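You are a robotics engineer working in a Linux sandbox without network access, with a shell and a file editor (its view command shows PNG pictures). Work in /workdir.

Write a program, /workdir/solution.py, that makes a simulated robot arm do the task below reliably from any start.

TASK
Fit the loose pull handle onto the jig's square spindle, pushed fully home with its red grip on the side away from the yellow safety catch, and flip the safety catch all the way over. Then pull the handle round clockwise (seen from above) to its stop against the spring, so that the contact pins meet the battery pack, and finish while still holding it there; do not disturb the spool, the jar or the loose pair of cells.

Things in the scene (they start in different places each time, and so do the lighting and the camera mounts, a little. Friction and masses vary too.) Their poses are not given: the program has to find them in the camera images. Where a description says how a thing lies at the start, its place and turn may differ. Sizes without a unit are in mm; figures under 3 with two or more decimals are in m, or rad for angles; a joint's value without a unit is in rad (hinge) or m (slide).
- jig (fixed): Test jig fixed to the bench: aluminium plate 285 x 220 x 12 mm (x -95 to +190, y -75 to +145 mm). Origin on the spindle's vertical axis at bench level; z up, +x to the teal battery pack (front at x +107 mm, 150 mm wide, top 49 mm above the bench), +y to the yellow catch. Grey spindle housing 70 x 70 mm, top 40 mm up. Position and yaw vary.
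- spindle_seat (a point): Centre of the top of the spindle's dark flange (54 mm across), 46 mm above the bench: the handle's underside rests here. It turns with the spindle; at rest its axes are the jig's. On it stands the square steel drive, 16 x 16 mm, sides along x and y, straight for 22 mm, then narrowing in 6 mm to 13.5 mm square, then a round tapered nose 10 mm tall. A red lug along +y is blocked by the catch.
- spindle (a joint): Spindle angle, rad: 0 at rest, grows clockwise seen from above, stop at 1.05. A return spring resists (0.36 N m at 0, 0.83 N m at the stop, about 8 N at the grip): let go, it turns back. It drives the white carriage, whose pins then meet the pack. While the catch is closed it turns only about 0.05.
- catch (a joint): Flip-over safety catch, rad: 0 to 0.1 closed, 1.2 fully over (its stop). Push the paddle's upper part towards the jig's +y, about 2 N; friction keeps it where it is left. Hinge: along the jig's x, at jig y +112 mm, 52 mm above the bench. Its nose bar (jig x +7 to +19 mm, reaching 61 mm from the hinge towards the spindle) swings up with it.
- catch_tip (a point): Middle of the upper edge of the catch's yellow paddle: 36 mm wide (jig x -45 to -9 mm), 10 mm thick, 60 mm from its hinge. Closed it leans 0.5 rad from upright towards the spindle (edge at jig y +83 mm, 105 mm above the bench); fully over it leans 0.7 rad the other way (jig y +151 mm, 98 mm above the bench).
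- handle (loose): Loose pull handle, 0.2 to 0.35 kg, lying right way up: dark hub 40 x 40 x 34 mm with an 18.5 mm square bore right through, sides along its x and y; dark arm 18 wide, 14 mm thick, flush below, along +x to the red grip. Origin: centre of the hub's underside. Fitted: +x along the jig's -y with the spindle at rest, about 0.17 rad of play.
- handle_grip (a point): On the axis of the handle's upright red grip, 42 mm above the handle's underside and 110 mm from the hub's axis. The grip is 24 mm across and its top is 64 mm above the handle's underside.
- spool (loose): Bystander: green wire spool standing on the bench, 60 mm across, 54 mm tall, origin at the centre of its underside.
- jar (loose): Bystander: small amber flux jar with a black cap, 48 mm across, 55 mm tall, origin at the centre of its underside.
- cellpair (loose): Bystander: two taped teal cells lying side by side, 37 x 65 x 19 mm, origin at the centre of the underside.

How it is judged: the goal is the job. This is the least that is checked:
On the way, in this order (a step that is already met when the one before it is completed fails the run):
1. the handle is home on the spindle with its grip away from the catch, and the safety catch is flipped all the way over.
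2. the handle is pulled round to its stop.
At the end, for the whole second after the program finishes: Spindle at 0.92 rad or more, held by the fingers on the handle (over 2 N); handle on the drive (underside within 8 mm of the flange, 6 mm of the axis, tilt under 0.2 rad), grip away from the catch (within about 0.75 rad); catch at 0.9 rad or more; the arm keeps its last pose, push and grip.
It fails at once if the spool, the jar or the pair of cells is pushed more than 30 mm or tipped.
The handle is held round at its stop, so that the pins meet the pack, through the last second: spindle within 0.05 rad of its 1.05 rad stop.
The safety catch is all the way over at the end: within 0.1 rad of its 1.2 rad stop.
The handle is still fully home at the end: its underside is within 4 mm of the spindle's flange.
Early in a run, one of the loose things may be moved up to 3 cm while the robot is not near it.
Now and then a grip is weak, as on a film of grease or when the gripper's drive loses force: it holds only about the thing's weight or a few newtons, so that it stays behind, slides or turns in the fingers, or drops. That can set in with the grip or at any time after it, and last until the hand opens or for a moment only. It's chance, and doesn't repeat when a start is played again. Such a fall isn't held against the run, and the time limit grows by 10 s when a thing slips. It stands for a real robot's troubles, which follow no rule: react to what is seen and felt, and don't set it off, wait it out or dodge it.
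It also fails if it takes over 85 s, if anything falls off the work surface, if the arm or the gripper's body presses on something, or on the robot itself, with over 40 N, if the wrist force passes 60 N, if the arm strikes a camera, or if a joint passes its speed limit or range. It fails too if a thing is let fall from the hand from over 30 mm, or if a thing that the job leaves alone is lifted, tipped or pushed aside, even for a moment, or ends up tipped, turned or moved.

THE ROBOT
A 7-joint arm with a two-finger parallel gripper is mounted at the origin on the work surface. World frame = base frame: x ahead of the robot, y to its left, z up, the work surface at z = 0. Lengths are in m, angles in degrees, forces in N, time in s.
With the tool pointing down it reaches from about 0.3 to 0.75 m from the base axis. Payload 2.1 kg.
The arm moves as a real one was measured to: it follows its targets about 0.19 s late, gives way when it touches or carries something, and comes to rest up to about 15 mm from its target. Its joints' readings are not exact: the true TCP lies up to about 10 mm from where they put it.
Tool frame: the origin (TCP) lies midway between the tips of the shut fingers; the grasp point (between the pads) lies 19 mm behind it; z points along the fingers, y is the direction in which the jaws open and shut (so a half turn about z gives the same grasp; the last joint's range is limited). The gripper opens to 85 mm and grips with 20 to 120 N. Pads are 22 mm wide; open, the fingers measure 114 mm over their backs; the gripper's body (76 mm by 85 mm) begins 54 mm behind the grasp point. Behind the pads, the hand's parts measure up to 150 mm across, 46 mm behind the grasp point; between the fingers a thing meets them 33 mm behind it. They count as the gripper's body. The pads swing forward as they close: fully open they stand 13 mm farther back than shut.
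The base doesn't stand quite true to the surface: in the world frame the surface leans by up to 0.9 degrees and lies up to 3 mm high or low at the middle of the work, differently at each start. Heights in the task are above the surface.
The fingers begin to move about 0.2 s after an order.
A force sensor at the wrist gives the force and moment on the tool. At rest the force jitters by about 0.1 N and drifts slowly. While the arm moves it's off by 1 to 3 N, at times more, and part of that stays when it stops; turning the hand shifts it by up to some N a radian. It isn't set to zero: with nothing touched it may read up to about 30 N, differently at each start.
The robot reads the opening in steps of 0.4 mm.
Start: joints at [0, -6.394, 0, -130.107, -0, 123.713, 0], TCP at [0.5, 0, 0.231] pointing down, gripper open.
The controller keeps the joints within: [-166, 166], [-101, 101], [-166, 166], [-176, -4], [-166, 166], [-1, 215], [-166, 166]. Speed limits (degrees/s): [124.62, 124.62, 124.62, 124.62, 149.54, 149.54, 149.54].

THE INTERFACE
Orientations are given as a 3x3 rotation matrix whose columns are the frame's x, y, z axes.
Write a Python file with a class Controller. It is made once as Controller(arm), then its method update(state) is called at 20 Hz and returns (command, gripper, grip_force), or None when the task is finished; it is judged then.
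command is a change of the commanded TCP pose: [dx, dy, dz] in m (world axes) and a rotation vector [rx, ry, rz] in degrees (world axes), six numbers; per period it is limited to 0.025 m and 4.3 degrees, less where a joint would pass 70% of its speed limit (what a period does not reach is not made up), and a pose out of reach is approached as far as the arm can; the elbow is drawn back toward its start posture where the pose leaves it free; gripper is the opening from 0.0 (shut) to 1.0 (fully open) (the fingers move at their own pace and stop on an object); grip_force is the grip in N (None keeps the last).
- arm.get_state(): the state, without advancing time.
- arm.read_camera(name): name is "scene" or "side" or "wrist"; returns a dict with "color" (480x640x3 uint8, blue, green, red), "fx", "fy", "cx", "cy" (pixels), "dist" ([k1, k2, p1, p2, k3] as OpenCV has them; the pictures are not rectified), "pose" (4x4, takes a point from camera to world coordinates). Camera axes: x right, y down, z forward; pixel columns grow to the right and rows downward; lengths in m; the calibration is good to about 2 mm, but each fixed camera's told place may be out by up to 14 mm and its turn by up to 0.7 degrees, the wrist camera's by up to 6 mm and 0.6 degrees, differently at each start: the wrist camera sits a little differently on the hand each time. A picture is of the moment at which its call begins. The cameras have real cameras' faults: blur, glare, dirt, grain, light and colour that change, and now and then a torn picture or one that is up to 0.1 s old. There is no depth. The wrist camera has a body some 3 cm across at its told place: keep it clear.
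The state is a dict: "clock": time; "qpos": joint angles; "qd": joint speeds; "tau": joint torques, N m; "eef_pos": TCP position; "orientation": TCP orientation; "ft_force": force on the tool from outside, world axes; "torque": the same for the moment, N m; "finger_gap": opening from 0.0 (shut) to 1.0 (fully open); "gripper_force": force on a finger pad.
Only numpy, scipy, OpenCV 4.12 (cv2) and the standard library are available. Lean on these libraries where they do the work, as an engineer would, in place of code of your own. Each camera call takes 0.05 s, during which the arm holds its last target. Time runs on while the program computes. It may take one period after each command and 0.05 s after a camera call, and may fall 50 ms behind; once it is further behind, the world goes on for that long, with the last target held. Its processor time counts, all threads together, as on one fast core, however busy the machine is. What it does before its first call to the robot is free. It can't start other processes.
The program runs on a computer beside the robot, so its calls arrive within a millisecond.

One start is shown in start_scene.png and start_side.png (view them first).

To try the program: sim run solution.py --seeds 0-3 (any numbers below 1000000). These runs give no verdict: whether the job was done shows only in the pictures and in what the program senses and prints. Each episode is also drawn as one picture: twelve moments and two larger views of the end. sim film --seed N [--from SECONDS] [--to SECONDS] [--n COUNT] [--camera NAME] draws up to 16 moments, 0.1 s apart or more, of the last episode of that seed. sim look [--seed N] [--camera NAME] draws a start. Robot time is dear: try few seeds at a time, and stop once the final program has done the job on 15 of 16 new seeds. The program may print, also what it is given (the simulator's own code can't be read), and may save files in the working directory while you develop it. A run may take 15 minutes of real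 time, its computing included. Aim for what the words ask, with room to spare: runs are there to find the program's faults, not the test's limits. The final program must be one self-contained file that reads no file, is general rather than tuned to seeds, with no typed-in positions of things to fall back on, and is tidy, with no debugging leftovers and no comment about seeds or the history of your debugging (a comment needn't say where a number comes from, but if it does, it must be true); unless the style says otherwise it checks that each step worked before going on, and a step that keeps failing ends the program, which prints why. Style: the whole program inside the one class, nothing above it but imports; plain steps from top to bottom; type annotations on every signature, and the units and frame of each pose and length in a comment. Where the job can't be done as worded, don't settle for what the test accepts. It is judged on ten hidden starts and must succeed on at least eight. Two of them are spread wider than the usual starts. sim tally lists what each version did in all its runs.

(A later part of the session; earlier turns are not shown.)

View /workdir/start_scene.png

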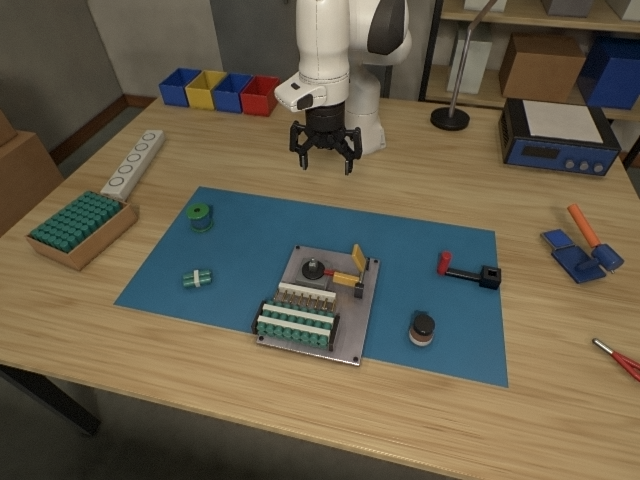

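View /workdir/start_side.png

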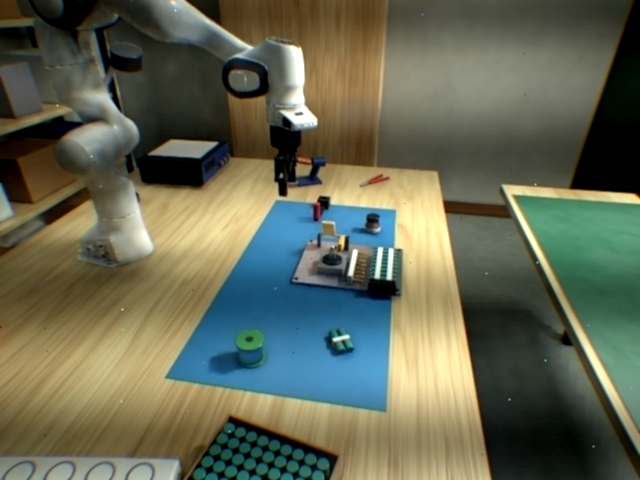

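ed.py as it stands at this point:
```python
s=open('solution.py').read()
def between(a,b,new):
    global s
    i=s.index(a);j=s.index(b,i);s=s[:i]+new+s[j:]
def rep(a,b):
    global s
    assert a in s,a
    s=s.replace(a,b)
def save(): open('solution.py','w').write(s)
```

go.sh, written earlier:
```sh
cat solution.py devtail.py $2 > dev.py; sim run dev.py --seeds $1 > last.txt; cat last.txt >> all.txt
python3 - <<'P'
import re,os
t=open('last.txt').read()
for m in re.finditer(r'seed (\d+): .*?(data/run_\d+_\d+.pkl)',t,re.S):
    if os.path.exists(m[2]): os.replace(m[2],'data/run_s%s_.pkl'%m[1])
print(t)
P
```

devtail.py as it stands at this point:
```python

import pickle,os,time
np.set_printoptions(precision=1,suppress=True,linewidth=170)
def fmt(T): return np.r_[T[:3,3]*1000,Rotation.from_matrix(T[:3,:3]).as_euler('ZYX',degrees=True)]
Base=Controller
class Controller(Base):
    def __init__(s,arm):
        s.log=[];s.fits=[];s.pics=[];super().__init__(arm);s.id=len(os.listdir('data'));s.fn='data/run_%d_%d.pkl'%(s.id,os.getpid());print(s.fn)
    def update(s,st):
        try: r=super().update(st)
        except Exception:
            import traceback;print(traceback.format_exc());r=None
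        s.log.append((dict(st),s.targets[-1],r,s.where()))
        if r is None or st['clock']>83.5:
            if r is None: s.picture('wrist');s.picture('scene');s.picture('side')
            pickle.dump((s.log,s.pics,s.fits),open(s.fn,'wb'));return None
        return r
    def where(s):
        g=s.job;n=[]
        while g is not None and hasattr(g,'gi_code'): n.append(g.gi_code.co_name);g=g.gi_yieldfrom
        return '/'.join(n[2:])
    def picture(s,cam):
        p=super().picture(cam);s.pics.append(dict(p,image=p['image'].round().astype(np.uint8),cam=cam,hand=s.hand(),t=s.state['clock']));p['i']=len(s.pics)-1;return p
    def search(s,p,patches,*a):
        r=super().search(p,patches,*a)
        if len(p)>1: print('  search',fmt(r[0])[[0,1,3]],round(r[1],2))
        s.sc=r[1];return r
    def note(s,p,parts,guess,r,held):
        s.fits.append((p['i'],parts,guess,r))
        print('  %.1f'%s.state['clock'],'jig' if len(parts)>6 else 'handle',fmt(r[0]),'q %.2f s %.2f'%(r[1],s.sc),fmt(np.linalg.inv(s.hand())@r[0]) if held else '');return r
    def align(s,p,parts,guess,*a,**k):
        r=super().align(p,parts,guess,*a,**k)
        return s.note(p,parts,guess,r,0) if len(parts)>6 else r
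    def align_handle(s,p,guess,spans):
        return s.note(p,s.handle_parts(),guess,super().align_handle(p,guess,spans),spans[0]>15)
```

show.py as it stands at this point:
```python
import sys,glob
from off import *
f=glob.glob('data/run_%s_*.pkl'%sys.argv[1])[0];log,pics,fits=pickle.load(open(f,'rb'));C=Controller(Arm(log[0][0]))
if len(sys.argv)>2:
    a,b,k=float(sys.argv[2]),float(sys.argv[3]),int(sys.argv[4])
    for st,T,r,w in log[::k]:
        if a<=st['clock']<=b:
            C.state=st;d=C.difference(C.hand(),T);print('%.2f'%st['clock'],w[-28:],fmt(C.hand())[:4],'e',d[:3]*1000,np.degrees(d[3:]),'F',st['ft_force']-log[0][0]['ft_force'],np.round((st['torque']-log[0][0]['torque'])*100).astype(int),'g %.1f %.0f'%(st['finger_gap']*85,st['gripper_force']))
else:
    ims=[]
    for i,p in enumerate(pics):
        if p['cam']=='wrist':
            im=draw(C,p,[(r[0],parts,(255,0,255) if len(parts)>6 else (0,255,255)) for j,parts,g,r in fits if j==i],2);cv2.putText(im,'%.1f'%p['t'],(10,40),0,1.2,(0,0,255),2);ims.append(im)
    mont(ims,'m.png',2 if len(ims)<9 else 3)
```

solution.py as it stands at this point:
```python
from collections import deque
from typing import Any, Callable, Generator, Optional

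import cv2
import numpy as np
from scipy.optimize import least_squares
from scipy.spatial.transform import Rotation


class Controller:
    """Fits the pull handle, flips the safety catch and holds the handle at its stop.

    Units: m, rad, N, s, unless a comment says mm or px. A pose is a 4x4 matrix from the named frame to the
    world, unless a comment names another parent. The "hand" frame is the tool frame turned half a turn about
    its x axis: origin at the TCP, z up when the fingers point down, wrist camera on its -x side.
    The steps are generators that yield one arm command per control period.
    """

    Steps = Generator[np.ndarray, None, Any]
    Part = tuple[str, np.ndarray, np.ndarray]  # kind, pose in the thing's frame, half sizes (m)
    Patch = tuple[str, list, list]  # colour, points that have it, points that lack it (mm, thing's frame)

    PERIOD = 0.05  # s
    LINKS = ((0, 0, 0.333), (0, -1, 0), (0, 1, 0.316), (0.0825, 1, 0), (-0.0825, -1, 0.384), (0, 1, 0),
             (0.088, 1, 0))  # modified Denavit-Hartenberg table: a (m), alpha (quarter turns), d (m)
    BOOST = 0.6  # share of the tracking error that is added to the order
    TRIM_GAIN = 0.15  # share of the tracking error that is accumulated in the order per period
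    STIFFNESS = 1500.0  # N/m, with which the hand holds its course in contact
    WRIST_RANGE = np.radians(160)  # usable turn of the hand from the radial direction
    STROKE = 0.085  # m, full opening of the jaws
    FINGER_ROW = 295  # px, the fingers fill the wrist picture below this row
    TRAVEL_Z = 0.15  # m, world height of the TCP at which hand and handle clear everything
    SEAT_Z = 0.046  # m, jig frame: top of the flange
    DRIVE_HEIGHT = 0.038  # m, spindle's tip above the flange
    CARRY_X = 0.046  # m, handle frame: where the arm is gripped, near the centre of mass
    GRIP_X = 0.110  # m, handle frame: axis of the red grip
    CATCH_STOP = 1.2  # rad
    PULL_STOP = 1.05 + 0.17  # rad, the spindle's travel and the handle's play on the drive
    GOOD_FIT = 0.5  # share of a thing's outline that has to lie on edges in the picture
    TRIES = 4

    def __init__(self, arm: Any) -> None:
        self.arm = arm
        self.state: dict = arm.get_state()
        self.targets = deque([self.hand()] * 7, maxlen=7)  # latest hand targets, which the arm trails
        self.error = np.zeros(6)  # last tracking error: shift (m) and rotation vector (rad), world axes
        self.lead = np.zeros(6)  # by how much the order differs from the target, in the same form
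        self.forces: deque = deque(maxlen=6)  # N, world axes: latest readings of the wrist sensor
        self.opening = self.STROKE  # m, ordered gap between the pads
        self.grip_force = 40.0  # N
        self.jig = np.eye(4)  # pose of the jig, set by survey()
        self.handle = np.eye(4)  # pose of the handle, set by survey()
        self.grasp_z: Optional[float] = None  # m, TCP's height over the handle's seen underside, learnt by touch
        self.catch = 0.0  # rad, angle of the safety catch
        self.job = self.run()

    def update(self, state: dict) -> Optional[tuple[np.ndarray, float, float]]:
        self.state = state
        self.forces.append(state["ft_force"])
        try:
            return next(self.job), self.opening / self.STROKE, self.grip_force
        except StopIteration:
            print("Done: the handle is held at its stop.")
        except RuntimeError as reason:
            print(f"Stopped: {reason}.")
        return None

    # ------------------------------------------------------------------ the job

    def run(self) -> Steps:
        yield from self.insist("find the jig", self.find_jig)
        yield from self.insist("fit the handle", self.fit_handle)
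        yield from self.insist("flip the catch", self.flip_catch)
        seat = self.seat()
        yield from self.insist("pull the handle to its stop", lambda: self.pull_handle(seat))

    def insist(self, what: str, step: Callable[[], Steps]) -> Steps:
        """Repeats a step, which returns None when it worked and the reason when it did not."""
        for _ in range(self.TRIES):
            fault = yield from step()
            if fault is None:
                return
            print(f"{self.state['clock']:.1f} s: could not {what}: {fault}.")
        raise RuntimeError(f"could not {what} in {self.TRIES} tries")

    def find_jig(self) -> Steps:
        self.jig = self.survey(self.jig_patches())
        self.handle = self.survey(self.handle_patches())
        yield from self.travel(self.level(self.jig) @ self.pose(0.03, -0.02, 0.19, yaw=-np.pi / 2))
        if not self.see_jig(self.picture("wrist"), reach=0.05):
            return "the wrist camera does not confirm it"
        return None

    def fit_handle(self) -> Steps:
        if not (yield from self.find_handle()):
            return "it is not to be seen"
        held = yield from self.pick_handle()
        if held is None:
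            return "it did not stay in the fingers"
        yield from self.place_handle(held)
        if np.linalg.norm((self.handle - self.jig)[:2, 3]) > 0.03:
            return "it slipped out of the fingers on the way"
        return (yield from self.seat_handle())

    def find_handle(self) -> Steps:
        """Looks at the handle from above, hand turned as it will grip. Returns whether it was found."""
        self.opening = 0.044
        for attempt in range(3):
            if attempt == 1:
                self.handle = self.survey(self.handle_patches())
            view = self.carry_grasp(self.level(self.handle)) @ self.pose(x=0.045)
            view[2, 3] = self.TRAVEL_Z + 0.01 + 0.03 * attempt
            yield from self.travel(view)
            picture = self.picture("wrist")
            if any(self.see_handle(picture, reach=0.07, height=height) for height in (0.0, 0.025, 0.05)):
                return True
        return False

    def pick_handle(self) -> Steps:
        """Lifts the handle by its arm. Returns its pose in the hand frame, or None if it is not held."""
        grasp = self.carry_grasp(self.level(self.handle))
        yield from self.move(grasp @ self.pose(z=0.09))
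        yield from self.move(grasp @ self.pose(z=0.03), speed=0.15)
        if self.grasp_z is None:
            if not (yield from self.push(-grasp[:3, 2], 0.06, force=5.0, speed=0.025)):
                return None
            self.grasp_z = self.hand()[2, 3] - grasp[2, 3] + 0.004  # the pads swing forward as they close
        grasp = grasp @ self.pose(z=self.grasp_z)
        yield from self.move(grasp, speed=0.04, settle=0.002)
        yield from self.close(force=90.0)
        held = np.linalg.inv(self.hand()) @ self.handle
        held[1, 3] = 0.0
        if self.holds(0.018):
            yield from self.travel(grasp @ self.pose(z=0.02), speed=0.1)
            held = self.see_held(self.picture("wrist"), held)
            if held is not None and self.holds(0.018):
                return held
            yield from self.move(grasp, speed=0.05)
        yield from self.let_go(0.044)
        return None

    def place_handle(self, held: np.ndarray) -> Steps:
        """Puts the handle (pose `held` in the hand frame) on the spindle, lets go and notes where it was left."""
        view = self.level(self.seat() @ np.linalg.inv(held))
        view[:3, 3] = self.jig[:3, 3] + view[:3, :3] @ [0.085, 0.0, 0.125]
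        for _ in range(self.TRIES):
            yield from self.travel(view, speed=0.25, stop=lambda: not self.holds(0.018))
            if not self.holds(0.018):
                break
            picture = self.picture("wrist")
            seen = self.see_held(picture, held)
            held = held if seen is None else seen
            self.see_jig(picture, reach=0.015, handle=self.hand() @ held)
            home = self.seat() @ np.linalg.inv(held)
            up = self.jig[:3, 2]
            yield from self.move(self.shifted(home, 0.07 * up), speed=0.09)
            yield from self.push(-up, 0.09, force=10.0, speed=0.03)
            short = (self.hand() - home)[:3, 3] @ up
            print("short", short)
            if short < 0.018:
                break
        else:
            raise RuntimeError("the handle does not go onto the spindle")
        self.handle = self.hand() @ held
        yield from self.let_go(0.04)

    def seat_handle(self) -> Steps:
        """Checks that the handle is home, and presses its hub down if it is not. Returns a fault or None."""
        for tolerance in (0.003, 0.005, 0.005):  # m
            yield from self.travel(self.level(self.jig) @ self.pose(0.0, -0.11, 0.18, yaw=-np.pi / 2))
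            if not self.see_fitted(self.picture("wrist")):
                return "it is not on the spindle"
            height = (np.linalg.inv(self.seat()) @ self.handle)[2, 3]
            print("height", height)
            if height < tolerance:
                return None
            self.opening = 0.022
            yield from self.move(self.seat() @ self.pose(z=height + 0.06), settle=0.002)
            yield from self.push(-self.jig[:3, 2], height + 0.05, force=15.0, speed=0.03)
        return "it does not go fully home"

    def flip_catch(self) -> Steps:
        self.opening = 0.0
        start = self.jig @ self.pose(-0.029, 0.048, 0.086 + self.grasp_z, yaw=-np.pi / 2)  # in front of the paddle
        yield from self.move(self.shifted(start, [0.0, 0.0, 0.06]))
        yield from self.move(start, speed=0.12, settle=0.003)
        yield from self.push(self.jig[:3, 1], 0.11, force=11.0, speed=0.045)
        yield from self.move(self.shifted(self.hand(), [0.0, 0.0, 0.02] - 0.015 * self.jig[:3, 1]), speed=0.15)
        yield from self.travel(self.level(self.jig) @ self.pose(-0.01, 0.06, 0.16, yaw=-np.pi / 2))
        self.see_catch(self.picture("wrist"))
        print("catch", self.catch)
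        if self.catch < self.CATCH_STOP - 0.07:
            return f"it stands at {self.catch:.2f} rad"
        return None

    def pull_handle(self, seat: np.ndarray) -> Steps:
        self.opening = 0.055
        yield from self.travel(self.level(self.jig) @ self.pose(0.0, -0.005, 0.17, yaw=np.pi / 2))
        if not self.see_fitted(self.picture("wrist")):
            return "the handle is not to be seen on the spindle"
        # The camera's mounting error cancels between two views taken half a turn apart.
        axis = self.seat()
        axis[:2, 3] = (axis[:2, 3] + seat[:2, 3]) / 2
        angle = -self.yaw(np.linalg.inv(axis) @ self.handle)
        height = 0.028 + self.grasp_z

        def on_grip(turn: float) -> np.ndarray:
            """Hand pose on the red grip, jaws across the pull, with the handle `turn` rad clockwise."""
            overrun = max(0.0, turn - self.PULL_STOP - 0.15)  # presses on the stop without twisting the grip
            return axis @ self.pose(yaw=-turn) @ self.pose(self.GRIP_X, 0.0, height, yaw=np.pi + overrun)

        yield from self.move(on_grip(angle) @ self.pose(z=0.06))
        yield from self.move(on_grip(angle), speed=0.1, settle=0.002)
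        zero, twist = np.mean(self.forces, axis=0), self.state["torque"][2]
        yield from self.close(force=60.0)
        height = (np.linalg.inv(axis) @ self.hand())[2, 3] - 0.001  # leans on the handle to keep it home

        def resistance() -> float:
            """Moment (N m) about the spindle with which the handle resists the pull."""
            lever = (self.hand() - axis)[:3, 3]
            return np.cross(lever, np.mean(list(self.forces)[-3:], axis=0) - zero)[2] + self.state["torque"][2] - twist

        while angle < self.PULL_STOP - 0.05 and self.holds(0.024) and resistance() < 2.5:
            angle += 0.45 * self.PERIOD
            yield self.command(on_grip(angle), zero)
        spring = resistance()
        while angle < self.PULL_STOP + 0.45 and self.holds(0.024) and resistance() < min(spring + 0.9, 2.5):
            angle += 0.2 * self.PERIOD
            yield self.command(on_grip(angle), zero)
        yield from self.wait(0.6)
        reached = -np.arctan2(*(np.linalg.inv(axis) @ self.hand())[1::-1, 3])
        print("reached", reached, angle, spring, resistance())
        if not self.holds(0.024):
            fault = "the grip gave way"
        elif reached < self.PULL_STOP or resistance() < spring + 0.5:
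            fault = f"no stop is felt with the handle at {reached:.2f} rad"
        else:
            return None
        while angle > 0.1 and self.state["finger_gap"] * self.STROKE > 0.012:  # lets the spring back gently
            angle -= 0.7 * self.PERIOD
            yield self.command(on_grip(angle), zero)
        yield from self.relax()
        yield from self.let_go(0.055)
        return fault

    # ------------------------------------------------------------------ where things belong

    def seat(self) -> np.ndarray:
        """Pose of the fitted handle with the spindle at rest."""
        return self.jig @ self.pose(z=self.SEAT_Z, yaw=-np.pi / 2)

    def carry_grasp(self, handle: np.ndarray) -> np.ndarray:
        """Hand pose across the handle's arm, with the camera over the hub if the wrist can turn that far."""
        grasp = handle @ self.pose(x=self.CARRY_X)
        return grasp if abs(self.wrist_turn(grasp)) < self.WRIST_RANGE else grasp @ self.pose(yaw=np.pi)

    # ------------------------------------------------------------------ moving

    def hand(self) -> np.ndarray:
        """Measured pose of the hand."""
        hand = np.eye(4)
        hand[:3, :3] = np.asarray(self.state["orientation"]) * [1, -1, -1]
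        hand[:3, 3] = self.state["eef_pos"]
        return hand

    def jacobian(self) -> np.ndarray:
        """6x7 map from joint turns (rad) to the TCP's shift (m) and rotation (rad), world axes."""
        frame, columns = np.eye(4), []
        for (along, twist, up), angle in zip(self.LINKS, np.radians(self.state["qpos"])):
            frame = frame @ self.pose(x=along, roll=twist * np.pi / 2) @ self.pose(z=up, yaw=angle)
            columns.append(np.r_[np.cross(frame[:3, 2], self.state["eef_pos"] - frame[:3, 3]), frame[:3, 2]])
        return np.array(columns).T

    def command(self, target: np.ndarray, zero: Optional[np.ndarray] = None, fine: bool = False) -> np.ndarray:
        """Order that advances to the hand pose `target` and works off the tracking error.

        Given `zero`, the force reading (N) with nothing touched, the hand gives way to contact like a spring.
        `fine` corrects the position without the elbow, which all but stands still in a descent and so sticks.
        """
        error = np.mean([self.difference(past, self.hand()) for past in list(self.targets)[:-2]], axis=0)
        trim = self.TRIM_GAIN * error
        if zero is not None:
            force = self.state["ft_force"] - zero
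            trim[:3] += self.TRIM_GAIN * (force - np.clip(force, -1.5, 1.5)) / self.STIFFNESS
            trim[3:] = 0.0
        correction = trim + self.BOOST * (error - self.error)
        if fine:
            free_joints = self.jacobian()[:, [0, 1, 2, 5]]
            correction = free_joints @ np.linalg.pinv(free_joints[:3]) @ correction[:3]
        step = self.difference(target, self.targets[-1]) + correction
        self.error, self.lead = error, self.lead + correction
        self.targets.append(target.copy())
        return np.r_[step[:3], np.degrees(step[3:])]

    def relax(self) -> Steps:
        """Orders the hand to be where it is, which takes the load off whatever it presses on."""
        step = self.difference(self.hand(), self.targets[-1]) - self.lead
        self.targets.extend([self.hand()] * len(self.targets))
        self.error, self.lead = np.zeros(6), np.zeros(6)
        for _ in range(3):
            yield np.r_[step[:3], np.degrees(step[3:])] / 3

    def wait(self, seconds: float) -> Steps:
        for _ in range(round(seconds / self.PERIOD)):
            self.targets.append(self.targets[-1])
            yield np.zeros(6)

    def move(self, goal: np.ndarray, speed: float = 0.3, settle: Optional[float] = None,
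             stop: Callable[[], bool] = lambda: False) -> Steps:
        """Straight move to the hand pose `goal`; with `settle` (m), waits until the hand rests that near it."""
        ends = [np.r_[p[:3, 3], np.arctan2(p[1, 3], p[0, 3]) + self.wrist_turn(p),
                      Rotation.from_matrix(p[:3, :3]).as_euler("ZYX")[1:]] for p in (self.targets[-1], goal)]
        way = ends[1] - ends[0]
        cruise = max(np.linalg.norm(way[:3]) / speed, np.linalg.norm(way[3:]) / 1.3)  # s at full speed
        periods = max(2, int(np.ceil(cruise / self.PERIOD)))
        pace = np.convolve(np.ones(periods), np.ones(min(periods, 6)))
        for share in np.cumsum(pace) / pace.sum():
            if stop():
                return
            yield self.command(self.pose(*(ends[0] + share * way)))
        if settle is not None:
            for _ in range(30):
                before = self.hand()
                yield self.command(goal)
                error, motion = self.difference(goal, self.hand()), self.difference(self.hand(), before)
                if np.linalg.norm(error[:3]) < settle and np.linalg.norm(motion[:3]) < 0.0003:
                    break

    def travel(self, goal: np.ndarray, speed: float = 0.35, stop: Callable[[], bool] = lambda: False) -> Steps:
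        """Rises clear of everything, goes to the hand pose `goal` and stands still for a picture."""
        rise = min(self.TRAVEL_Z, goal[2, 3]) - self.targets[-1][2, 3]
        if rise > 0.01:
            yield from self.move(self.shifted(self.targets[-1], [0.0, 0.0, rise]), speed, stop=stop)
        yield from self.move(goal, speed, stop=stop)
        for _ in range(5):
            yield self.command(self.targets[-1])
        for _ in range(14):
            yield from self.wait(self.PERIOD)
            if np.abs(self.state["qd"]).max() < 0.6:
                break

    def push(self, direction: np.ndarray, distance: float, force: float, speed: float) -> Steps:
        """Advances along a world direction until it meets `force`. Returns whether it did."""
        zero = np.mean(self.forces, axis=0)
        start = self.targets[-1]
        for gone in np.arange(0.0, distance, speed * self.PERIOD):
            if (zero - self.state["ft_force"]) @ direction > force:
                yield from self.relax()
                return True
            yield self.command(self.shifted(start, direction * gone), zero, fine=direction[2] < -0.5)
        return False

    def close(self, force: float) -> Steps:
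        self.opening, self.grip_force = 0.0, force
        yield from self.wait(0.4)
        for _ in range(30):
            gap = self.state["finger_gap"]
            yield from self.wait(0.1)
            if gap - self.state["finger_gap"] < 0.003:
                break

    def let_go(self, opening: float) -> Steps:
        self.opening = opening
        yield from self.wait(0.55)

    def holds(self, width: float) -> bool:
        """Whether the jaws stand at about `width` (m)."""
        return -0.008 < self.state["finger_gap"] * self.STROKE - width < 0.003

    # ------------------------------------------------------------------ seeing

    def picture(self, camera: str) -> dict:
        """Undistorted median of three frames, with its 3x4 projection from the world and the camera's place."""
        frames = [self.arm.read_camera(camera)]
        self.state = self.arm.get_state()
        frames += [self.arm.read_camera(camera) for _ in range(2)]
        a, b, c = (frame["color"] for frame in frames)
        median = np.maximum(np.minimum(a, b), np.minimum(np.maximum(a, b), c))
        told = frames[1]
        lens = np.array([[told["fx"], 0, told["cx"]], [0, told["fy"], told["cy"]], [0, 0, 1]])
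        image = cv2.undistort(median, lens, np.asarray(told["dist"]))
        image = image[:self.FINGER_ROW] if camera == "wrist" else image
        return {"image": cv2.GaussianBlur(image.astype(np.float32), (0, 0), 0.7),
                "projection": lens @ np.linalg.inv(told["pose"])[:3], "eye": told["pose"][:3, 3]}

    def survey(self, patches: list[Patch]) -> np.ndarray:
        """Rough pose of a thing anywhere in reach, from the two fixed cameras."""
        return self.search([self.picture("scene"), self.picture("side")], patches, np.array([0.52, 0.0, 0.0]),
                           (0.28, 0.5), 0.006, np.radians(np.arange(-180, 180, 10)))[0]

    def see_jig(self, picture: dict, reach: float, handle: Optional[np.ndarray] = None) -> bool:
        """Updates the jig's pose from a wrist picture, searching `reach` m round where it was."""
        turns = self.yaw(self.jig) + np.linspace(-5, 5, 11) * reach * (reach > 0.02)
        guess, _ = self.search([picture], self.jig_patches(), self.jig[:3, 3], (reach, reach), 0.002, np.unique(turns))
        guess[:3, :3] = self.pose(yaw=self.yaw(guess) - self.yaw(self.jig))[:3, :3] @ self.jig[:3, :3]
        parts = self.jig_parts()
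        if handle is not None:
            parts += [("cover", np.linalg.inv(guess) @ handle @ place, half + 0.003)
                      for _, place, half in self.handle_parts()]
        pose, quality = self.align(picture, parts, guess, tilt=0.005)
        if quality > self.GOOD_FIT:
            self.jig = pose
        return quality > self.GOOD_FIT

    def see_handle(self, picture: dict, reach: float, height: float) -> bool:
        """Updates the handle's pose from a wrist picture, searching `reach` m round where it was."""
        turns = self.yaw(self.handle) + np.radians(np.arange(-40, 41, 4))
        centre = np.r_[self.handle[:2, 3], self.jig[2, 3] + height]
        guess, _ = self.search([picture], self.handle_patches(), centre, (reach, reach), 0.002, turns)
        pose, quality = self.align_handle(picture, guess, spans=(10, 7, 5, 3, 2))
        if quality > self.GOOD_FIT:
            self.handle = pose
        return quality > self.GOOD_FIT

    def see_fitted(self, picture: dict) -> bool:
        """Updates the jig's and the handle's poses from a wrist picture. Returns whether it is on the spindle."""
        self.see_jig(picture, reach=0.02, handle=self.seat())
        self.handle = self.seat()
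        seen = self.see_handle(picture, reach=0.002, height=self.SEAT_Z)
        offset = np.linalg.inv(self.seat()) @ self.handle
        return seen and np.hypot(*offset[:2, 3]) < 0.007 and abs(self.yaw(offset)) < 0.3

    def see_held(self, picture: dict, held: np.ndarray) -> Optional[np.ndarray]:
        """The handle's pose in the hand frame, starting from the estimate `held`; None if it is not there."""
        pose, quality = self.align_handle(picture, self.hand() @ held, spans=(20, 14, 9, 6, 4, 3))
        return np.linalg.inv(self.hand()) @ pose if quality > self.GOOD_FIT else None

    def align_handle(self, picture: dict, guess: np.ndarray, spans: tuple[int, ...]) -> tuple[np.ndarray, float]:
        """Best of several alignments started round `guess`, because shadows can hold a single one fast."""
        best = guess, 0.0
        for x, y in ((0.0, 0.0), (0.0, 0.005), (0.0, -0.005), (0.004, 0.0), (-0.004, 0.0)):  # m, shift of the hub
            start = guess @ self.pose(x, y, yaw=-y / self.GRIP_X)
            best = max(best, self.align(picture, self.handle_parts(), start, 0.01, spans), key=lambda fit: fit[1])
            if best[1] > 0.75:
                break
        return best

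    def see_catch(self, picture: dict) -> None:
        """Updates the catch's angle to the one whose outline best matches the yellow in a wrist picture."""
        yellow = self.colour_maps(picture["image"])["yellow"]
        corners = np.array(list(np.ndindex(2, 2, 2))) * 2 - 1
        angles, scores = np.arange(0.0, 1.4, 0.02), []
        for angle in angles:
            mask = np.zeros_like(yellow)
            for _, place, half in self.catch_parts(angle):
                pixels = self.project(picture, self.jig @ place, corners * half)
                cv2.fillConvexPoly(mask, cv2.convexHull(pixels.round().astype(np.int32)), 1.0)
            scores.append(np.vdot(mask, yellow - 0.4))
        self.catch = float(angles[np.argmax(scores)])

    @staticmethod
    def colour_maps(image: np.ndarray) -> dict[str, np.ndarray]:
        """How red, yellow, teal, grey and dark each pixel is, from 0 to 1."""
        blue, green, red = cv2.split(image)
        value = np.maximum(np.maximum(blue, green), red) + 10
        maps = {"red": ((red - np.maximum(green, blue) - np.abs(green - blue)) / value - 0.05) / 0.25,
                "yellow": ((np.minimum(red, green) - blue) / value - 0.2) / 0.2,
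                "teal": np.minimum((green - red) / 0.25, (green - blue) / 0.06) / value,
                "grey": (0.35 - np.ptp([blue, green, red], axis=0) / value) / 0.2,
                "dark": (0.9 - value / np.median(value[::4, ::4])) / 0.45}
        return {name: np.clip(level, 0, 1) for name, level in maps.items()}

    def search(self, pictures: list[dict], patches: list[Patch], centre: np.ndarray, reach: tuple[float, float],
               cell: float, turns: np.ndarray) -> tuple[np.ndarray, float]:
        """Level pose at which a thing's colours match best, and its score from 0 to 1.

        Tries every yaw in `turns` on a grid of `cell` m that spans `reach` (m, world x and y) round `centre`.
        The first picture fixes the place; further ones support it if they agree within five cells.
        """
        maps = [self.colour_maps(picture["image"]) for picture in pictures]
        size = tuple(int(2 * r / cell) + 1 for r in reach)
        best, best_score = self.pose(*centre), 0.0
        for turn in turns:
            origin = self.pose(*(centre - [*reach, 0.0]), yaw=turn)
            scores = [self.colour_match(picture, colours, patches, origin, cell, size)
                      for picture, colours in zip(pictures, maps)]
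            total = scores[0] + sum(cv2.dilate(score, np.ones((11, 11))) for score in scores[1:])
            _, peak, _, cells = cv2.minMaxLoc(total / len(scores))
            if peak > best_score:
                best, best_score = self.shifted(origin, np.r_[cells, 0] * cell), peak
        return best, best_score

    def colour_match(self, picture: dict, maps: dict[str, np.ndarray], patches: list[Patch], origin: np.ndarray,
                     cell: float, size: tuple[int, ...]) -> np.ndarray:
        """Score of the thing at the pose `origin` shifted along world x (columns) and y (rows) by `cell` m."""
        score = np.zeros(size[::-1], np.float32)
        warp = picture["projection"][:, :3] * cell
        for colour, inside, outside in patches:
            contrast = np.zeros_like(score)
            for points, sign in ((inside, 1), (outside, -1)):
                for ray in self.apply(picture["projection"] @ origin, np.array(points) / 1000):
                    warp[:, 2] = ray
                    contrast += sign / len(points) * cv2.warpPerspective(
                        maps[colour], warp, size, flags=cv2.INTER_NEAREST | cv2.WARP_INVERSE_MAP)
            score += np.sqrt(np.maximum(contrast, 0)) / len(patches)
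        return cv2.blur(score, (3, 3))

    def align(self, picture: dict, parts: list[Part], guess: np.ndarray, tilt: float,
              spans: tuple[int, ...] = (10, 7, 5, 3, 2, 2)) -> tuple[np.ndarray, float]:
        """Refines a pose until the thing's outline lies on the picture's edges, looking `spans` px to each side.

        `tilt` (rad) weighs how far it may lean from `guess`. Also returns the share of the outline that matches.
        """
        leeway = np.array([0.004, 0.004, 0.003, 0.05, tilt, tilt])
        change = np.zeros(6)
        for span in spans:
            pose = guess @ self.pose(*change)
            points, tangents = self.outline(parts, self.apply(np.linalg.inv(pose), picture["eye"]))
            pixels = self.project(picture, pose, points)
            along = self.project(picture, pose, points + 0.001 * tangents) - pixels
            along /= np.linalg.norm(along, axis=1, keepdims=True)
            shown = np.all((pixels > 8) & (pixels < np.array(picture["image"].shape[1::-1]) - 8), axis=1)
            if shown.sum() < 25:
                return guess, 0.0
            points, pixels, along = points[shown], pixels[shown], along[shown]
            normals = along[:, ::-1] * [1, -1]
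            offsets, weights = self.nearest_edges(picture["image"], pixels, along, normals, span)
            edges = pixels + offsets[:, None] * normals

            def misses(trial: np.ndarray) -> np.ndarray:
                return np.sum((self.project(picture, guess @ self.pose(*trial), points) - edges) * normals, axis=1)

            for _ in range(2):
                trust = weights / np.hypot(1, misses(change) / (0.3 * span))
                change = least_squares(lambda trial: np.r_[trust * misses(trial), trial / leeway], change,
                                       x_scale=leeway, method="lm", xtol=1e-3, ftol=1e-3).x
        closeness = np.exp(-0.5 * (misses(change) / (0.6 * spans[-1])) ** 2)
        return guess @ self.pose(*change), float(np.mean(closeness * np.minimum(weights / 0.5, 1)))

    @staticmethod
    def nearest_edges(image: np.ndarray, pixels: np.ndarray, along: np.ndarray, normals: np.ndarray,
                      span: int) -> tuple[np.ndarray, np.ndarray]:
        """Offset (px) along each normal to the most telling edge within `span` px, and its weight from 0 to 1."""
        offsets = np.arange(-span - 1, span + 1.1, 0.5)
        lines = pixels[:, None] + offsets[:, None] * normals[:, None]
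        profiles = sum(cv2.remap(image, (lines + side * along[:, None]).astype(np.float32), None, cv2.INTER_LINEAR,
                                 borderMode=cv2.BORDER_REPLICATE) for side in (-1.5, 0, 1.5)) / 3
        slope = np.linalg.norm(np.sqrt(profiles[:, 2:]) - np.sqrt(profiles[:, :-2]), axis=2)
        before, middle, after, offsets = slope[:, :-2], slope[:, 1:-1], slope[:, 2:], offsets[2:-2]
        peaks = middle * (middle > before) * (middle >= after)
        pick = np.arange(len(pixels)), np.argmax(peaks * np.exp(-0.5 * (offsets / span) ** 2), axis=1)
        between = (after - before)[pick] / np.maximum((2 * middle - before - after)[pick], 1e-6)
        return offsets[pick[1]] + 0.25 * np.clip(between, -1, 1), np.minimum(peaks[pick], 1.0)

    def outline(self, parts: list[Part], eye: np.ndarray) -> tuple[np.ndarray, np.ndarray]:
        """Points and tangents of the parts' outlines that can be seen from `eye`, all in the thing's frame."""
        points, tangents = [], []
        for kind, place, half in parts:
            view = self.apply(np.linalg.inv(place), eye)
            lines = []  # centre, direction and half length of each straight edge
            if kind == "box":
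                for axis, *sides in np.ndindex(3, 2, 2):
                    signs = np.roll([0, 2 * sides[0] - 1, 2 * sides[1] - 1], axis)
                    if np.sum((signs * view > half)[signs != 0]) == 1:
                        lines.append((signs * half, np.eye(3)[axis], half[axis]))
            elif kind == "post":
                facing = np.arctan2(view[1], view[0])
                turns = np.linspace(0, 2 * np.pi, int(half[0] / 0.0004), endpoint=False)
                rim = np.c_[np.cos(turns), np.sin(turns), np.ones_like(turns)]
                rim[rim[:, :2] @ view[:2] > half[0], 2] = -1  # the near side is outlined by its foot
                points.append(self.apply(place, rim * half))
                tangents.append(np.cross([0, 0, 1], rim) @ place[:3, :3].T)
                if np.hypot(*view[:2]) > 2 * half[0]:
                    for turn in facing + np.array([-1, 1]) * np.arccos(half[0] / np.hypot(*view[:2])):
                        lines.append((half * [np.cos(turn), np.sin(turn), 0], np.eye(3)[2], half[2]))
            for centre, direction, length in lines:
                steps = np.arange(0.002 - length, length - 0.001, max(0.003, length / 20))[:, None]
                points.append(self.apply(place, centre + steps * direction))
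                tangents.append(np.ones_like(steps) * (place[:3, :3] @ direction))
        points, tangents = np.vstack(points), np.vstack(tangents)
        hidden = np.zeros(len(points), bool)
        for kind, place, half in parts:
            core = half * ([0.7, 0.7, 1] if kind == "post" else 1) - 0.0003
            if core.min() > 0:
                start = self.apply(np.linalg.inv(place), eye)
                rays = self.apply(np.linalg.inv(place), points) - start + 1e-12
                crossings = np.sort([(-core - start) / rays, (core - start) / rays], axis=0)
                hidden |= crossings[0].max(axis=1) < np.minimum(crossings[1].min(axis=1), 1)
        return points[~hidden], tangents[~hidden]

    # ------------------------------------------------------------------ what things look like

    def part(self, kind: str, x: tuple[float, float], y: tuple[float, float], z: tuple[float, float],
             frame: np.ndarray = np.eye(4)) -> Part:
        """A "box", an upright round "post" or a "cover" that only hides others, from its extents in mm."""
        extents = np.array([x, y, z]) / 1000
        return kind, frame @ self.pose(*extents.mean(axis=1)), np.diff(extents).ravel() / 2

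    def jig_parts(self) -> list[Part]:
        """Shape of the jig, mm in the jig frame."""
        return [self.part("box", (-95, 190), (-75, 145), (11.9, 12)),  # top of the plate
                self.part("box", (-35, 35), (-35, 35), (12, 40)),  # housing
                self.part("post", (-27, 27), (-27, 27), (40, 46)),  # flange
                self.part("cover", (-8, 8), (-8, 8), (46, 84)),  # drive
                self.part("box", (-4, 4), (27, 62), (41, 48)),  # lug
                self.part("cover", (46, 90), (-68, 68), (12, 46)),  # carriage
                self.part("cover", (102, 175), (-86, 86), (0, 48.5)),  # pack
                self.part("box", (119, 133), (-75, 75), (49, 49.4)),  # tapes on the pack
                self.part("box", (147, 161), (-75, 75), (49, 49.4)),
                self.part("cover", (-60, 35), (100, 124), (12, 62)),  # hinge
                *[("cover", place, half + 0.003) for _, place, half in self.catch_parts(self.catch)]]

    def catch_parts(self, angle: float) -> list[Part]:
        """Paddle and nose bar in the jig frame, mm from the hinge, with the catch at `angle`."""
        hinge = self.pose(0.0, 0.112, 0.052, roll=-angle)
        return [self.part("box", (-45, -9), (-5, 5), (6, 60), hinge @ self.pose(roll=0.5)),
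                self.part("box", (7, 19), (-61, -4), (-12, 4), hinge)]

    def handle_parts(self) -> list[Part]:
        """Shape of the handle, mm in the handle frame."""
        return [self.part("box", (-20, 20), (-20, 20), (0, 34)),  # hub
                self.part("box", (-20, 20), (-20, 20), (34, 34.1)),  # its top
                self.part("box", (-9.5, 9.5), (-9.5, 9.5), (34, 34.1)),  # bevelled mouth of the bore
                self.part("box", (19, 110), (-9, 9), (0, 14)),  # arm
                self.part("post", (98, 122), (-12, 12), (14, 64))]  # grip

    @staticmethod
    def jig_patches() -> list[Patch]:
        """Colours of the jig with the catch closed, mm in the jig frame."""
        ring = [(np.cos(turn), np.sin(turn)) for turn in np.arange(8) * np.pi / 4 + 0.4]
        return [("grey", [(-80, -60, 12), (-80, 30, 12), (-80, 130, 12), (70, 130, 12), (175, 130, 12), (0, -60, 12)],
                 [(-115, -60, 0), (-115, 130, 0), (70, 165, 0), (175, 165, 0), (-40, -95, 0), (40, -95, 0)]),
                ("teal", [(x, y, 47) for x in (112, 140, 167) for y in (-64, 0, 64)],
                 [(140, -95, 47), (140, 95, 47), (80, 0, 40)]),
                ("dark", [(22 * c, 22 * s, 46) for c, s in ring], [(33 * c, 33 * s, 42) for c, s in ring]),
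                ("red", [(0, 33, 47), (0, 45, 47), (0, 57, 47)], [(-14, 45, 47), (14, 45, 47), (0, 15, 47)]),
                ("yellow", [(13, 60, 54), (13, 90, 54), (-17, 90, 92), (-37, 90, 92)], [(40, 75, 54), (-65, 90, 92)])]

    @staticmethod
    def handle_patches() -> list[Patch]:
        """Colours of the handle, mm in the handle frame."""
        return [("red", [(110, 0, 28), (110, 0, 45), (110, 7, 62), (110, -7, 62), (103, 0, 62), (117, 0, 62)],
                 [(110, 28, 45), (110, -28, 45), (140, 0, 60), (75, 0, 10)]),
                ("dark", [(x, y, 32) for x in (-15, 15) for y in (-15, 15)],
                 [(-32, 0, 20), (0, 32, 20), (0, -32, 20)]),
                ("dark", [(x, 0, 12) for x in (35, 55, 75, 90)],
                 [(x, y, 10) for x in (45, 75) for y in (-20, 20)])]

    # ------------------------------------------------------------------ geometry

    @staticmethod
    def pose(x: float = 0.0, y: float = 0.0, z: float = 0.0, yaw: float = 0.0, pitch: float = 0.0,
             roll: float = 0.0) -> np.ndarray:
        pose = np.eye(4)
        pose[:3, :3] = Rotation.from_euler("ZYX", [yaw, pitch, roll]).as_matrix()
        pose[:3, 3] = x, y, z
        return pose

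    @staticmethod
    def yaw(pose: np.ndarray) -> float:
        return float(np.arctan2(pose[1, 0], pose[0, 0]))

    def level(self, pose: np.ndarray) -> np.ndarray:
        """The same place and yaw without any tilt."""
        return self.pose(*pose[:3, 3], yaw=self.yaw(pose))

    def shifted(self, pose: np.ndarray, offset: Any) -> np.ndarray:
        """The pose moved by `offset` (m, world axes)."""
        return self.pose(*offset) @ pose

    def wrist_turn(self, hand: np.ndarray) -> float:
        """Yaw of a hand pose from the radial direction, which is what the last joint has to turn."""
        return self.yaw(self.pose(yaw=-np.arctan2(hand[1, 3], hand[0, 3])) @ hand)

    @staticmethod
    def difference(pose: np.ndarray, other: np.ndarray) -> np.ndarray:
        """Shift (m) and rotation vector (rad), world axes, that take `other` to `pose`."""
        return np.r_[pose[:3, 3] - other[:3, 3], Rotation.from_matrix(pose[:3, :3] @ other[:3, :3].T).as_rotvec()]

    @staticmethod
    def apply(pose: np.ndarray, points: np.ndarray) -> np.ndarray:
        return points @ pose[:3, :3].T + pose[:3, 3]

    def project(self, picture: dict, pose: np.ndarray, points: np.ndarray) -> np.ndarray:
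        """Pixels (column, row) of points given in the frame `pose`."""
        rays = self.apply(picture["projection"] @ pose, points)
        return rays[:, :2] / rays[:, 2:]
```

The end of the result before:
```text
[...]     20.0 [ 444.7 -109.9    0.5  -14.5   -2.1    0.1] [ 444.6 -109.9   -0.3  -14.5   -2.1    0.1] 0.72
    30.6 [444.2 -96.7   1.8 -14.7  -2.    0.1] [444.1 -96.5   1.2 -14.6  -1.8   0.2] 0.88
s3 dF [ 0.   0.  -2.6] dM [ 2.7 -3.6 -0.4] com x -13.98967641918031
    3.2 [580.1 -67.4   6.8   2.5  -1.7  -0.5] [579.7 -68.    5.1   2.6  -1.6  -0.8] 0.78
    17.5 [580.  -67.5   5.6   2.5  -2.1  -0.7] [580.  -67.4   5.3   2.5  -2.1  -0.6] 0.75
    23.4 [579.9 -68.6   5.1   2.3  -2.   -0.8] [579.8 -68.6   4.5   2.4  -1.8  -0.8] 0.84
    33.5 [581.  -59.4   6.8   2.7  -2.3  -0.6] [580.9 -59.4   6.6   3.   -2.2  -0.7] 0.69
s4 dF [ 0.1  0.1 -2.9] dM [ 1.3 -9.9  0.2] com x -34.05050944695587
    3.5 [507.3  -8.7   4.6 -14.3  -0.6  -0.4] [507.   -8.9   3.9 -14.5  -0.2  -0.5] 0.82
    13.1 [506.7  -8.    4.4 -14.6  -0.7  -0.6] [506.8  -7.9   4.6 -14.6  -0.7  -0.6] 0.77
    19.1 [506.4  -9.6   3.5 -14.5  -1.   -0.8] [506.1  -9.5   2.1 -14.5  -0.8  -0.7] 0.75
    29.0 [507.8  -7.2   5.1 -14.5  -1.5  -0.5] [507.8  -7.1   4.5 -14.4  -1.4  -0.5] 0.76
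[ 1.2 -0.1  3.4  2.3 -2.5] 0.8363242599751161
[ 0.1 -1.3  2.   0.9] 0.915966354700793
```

```bash
cd /workdir; python3 - <<'E'
from ed import *
rep("(119, 133), (-75, 75)","(119, 131.7), (-75, 75)");rep("(147, 161), (-75, 75)","(149, 161.7), (-75, 75)")
rep("CARRY_X = 0.046  # m, handle frame: where the arm is gripped, near the centre of mass","CARRY_X = 0.038  # m, handle frame: where the arm is gripped, close to the heavy hub\n    CARRY_GAP = 0.038  # m, opening of the jaws round the arm")
between("    def find_jig(","    def fit_handle(",'''    def find_jig(self) -> Steps:
        """Finds the jig, and the wrist camera's mounting error from how the jig seems to shift as the hand turns."""
        rough = self.jig = self.survey(self.jig_patches())
        self.handle = self.survey(self.handle_patches())
        seats, turns = [], []
        for yaw, reach in ((0.0, 0.06), (-np.pi / 2, 0.02)):
            yield from self.travel(rough @ self.pose(0.04, -0.02, 0.2, yaw=yaw))
            if not self.see_jig(self.picture("wrist"), reach):
                return "the wrist camera does not confirm it"
            seats.append(self.seat()[:2, 3])
            turns.append(self.hand()[:2, :2])
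        mount = np.linalg.solve(turns[0] - turns[1], seats[1] - seats[0])
        print("mount", mount * 1000)
        if np.linalg.norm(mount) > 0.015:
            return "two views of it disagree"
        self.mount[:2] = mount
        self.jig[:2, 3] += turns[1] @ mount
        self.handle[:2, 3] += (self.jig - rough)[:2, 3]  # the survey misplaces both things alike
        return None

''')
rep("        self.grasp_z:","        self.mount = np.zeros(3)  # m, hand frame: correction to the wrist camera's told place\n        self.grasp_z:")
between("    def picture(","        frames = [","""    def picture(self, camera: str, rows: int = FINGER_ROW) -> dict:
        \"\"\"Undistorted median of three frames, with its 3x4 projection from the world and the camera's place.

        A wrist picture is cut off after `rows` rows.
        \"\"\"
""")
between('''        image = image[:self.FINGER_ROW]''',"    def survey",'''        place = np.asarray(told["pose"])
        if camera == "wrist":
            image, place = image[:rows], self.shifted(place, self.hand()[:3, :3] @ self.mount)
        return {"image": cv2.GaussianBlur(image.astype(np.float32), (0, 0), 0.7),
                "projection": lens @ np.linalg.inv(place)[:3], "eye": place[:3, 3]}

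''')
rep("fill the wrist picture below this row\n","fill the wrist picture below this row\n    HUB_ROW = 345  # px, a carried hub shows above the fingertips down to this row\n")
rep('held = self.see_held(self.picture("wrist"), held)','held = self.see_held(self.picture("wrist", self.HUB_ROW), held)')
rep('''            picture = self.picture("wrist")
            seen =''','''            picture = self.picture("wrist", self.HUB_ROW)
            seen =''')
between("    def see_jig(","        parts = self.jig_parts()",'''    def see_jig(self, picture: dict, reach: float = 0.0, handle: Optional[np.ndarray] = None) -> bool:
        """Updates the jig's pose from a wrist picture, searching `reach` m round where it was.

        `handle` is the pose of the handle if that hides part of the jig.
        """
        guess = self.jig
        if reach:
            turns = self.yaw(guess) + np.radians(np.arange(-14, 15, 2))
            guess = self.search([picture], self.jig_patches(), guess[:3, 3], (reach, reach), 0.002, turns)
''')
rep("guess, _ = self.search([picture], self.handle_patches()","guess = self.search([picture], self.handle_patches()")
rep("np.radians(np.arange(-180, 180, 10)))[0]","np.radians(np.arange(-180, 180, 10)))")
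rep("turns: np.ndarray) -> tuple[np.ndarray, float]:","turns: np.ndarray) -> np.ndarray:")
rep("match best, and its score from 0 to 1.","match best.")
rep("return best, best_score","return best");rep("cv2.minMaxLoc(total / len(scores))","cv2.minMaxLoc(total)")
rep("picture, reach=0.015, handle=self.hand() @ held","picture, handle=self.hand() @ held")
rep("picture, reach=0.02, handle=self.seat()","picture, handle=self.seat()")
rep("def pull_handle(self, seat: np.ndarray)","def pull_handle(self)")
rep('''        seat = self.seat()
        yield from self.insist("pull the handle to its stop", lambda: self.pull_handle(seat))''','''        yield from self.insist("pull the handle to its stop", self.pull_handle)''')
rep("        # The camera's mounting error cancels between two views taken half a turn apart.\n","")
rep("        axis[:2, 3] = (axis[:2, 3] + seat[:2, 3]) / 2\n","")
rep("self.opening = 0.044","self.opening = self.CARRY_GAP");rep("self.let_go(0.044)","self.let_go(self.CARRY_GAP)");rep("self.let_go(0.04)","self.let_go(self.CARRY_GAP)")
rep("self.pose(x=0.045)\n            view[2, 3] = self.TRAVEL_Z + 0.01 + 0.03 * attempt","self.pose(x=0.05)\n            view[2, 3] = 0.2 + 0.03 * attempt")
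rep("grasp[2, 3] + 0.004","grasp[2, 3] + 0.003")
rep("@ [0.085, 0.0, 0.125]","@ [0.08, 0.0, 0.125]")
rep("self.pose(0.0, -0.005, 0.17, yaw=np.pi / 2)","self.pose(0.0, -0.005, 0.18, yaw=np.pi / 2)")
save()
d=open('devtail.py').read()
d=d.replace("def picture(s,cam):","def picture(s,cam,*a):").replace("super().picture(cam)","super().picture(cam,*a)")
d=d.replace("fmt(r[0])[[0,1,3]],round(r[1],2))","fmt(r)[[0,1,3]])").replace("s.sc=r[1];","").replace("'q %.2f s %.2f'%(r[1],s.sc)","'q %.2f'%r[1]")
open('devtail.py','w').write(d)
for f in('show.py',):
    d=open(f).read();d=d.replace("ims.append(im)","ims.append(cv2.copyMakeBorder(im,0,690-len(im),0,0,0))").replace("mont(ims,'m.png',2 if len(ims)<9 else 3)","mont(ims,'m.png',3,.5)");open(f,'w').write(d)
E
sh go.sh 5-8
```

```text
seed 5: ran (45.46 s, 0.46 s of it while the program computed)
  peaks (forces smoothed over 0.04 s; joint_speed as a share of its limit): {'wrist_N': 30.48, 'joint_speed': 0.52}
  printed:
    data/run_8_26687.pkl
      search [444.  58. -10.]
      search [438. 334. 120.]
      1.8 jig [449.6  62.8  -0.1  -7.9  -0.6   0.4] q 0.80 
      4.1 jig [454.8  62.8   1.   -8.   -1.2   0.2] q 0.83 
    mount [ 2.8 -1.8]
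      8.5 handle [412.3 350.9   3.9 113.9   0.2  -0.8] q 0.82 
      14.0 handle [410.9 353.3  28.2 113.5  -0.3  -1.2] q 0.80 [-34.8  -0.2  -3.7  -0.4  -0.4  -1.4]
      18.9 handle [442.9  15.6 125.4 -98.3  -1.4  -1.2] q 0.80 [-34.4  -0.5  -1.8  -0.3  -0.8  -1.4]
      18.9 jig [452.1  62.1   1.3  -8.   -1.5   0.2] q 0.85 
    short 0.003473912983161258
      24.7 jig [452.7  60.3   0.3  -8.   -1.5   0.2] q 0.91 
      24.7 handle [452.   61.   45.5 -98.    0.2   0.5] q 0.79 
    height -0.0008094693315860366
    catch 1.22
      35.1 jig [452.4  61.4   1.4  -8.   -1.4   0.3] q 0.86 
      35.1 handle [451.3  61.8  48.8 -97.8  -0.    0.1] q 0.78 
    reached 1.446931035055833 1.6495046721818212 0.4765861648492943 1.650612739014468
    Done: the handle is held at its stop.
seed 6: ran (45.73 s, 0.68 s of it while the program computed)
  peaks (forces smoothed over 0.04 s; joint_speed as a share of its limit): {'wrist_N': 23.74, 'joint_speed': 0.52}
  printed:
    data/run_8_26690.pkl
      search [540.  -2. -10.]
      search [ 492.  430. -140.]
      2.2 jig [540.8  -5.3   9.9  -4.6   0.1  -0.2] q 0.77 
      4.4 jig [540.4  -8.4  12.2  -4.4  -0.3  -0.3] q 0.84 
    mount [-1.6 -1.4]
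      7.9 handle [ 505.4  440.8   16.3 -129.8    0.1    0.5] q 0.79 
      13.8 handle [ 504.8  440.1   36.2 -129.7    0.1    0.6] q 0.77 [  36.1    0.4    0.5 -179.9    0.2    0.6]
      16.7 handle [543.9 114.  139.9 -93.9   0.6   0. ] q 0.80 [  36.5    0.6    1.4 -179.8    0.4    0.2]
      16.7 jig [539.3  -5.   13.9  -4.5  -0.6  -0.5] q 0.82 
    short -0.0032250292603518667
      26.2 jig [538.6  -7.1  11.1  -4.4  -0.4  -0.5] q 0.83 
      26.2 handle [539.6  -5.9  57.  -94.4   0.6   0. ] q 0.82 
    height -0.00018944775609199688
    catch 1.2
      36.1 jig [539.6  -6.2  13.   -4.6  -0.6  -0.6] q 0.87 
      36.1 handle [539.7  -6.4  58.8 -94.2  -0.3   0.2] q 0.77 
    reached 1.4262956478154762 1.5847536937333553 0.19415772915737972 1.228224272280763
    Done: the handle is held at its stop.
seed 7: ran (42.71 s, 0.51 s of it while the program computed)
  peaks (forces smoothed over 0.04 s; joint_speed as a share of its limit): {'wrist_N': 22.97, 'joint_speed': 0.56}
  printed:
    data/run_8_26691.pkl
      search [546.  28. -10.]
      search [ 504. -242.   80.]
      2.3 jig [563.4  14.4   5.3  -9.5  -0.3   0. ] q 0.79 
      4.5 jig [560.4  14.    8.9  -9.4  -1.3  -0.1] q 0.82 
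    mount [-2.2  1.4]
      8.0 handle [ 492.4 -262.2    6.3   77.    -0.3   -0.3] q 0.80 
      13.4 handle [ 493.2 -260.5   26.7   77.8    0.3   -0.9] q 0.78 [-36.6  -0.4   1.3   0.7   0.4  -1.3]
      17.5 handle [ 553.5  -29.7  130.9 -100.4   -3.    -0.7] q 0.84 [-36.3  -0.6  -2.7   0.4  -2.6  -0.4]
      17.5 jig [561.1  17.2   8.2  -9.5  -1.9  -0.2] q 0.81 
    short 0.0024810994132385684
      23.6 jig [561.3  15.4   7.2  -9.4  -1.8  -0.2] q 0.89 
      23.6 handle [559.1  17.1  53.4 -98.7  -0.3   0.9] q 0.82 
    height 0.0002327621650879061
    catch 1.22
      33.1 jig [561.8  16.1   9.   -9.7  -1.7   0.1] q 0.87 
      33.1 handle [559.5  16.7  55.5 -98.7  -0.2   0.8] q 0.82 
    reached 1.4154241372037002 1.595529732974348 0.6561235262058236 1.8116355969446927
    Done: the handle is held at its stop.
seed 8: ran (55.78 s, 0.47 s of it while the program computed)
  peaks (forces smoothed over 0.04 s; joint_speed as a share of its limit): {'wrist_N': 17.67, 'joint_speed': 0.52}
  printed:
    data/run_8_26693.pkl
      search [546.  52.  10.]
      search [492. 244.  30.]
      2.2 jig [534.5  50.8   3.9   9.4  -0.1  -0.1] q 0.77 
      4.5 jig [532.1  48.1   5.3   9.3  -0.7  -0.7] q 0.84 
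    mount [-2.4  0.8]
      7.4 handle [491.6 252.9   3.6  31.7  -0.3  -0.3] q 0.77 
      12.8 handle [491.7 251.2  32.8  31.5  -0.6  -0.1] q 0.84 [-41.5  -0.5   2.   -0.6  -0.5   0.1]
      16.5 handle [536.1  18.5 134.5 -81.7  -0.5   0.4] q 0.78 [-41.8  -0.7   2.2  -0.9  -0.8  -0.2]
      16.5 jig [531.8  51.4   6.3   9.   -1.   -0.9] q 0.80 
    short 0.023411468246551746
      21.0 handle [541.4  12.3 131.1 -81.   -1.    0. ] q 0.82 [-41.7  -0.7   2.4  -0.8  -1.    0. ]
      21.0 jig [531.9  51.3   6.    9.   -1.2  -1.1] q 0.80 
    short 0.018840917165156512
      25.6 handle [542.2  11.3 130.5 -80.9  -1.    0.1] q 0.84 [-41.8  -0.5   2.3  -0.9  -0.9   0.2]
      25.6 jig [532.   51.2   5.9   9.   -1.2  -1.1] q 0.79 
    short 0.01924199224104512
      30.3 handle [542.2  11.7 130.6 -80.8  -1.    0.3] q 0.83 [-41.8  -0.5   2.4  -0.8  -1.    0.3]
      30.3 jig [532.   51.2   5.9   9.   -1.2  -1.1] q 0.79 
    short 0.015022418339671568
      35.6 jig [532.7  49.6   4.9   9.1  -1.3  -1.1] q 0.84 
      35.6 handle [530.2  51.8  51.7 -78.    0.2   0.6] q 0.77 
    height 0.0008450104762131386
    catch 1.2
      45.6 jig [532.4  51.6   6.4   9.3  -1.   -0.8] q 0.85 
      45.6 handle [530.9  52.4  53.2 -78.   -0.4   0.4] q 0.78 
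    reached 1.3911637054184252 1.5404618245396386 0.6424775609775312 1.7532126490463185
    Done: the handle is held at its stop.
seed 5 drawn, picture: /workdir/pics/film_12_5.png
seed 6 drawn, picture: /workdir/pics/film_12_6.png
seed 7 drawn, picture: /workdir/pics/film_12_7.png
seed 8 drawn, picture: /workdir/pics/film_12_8.png
4 run
```

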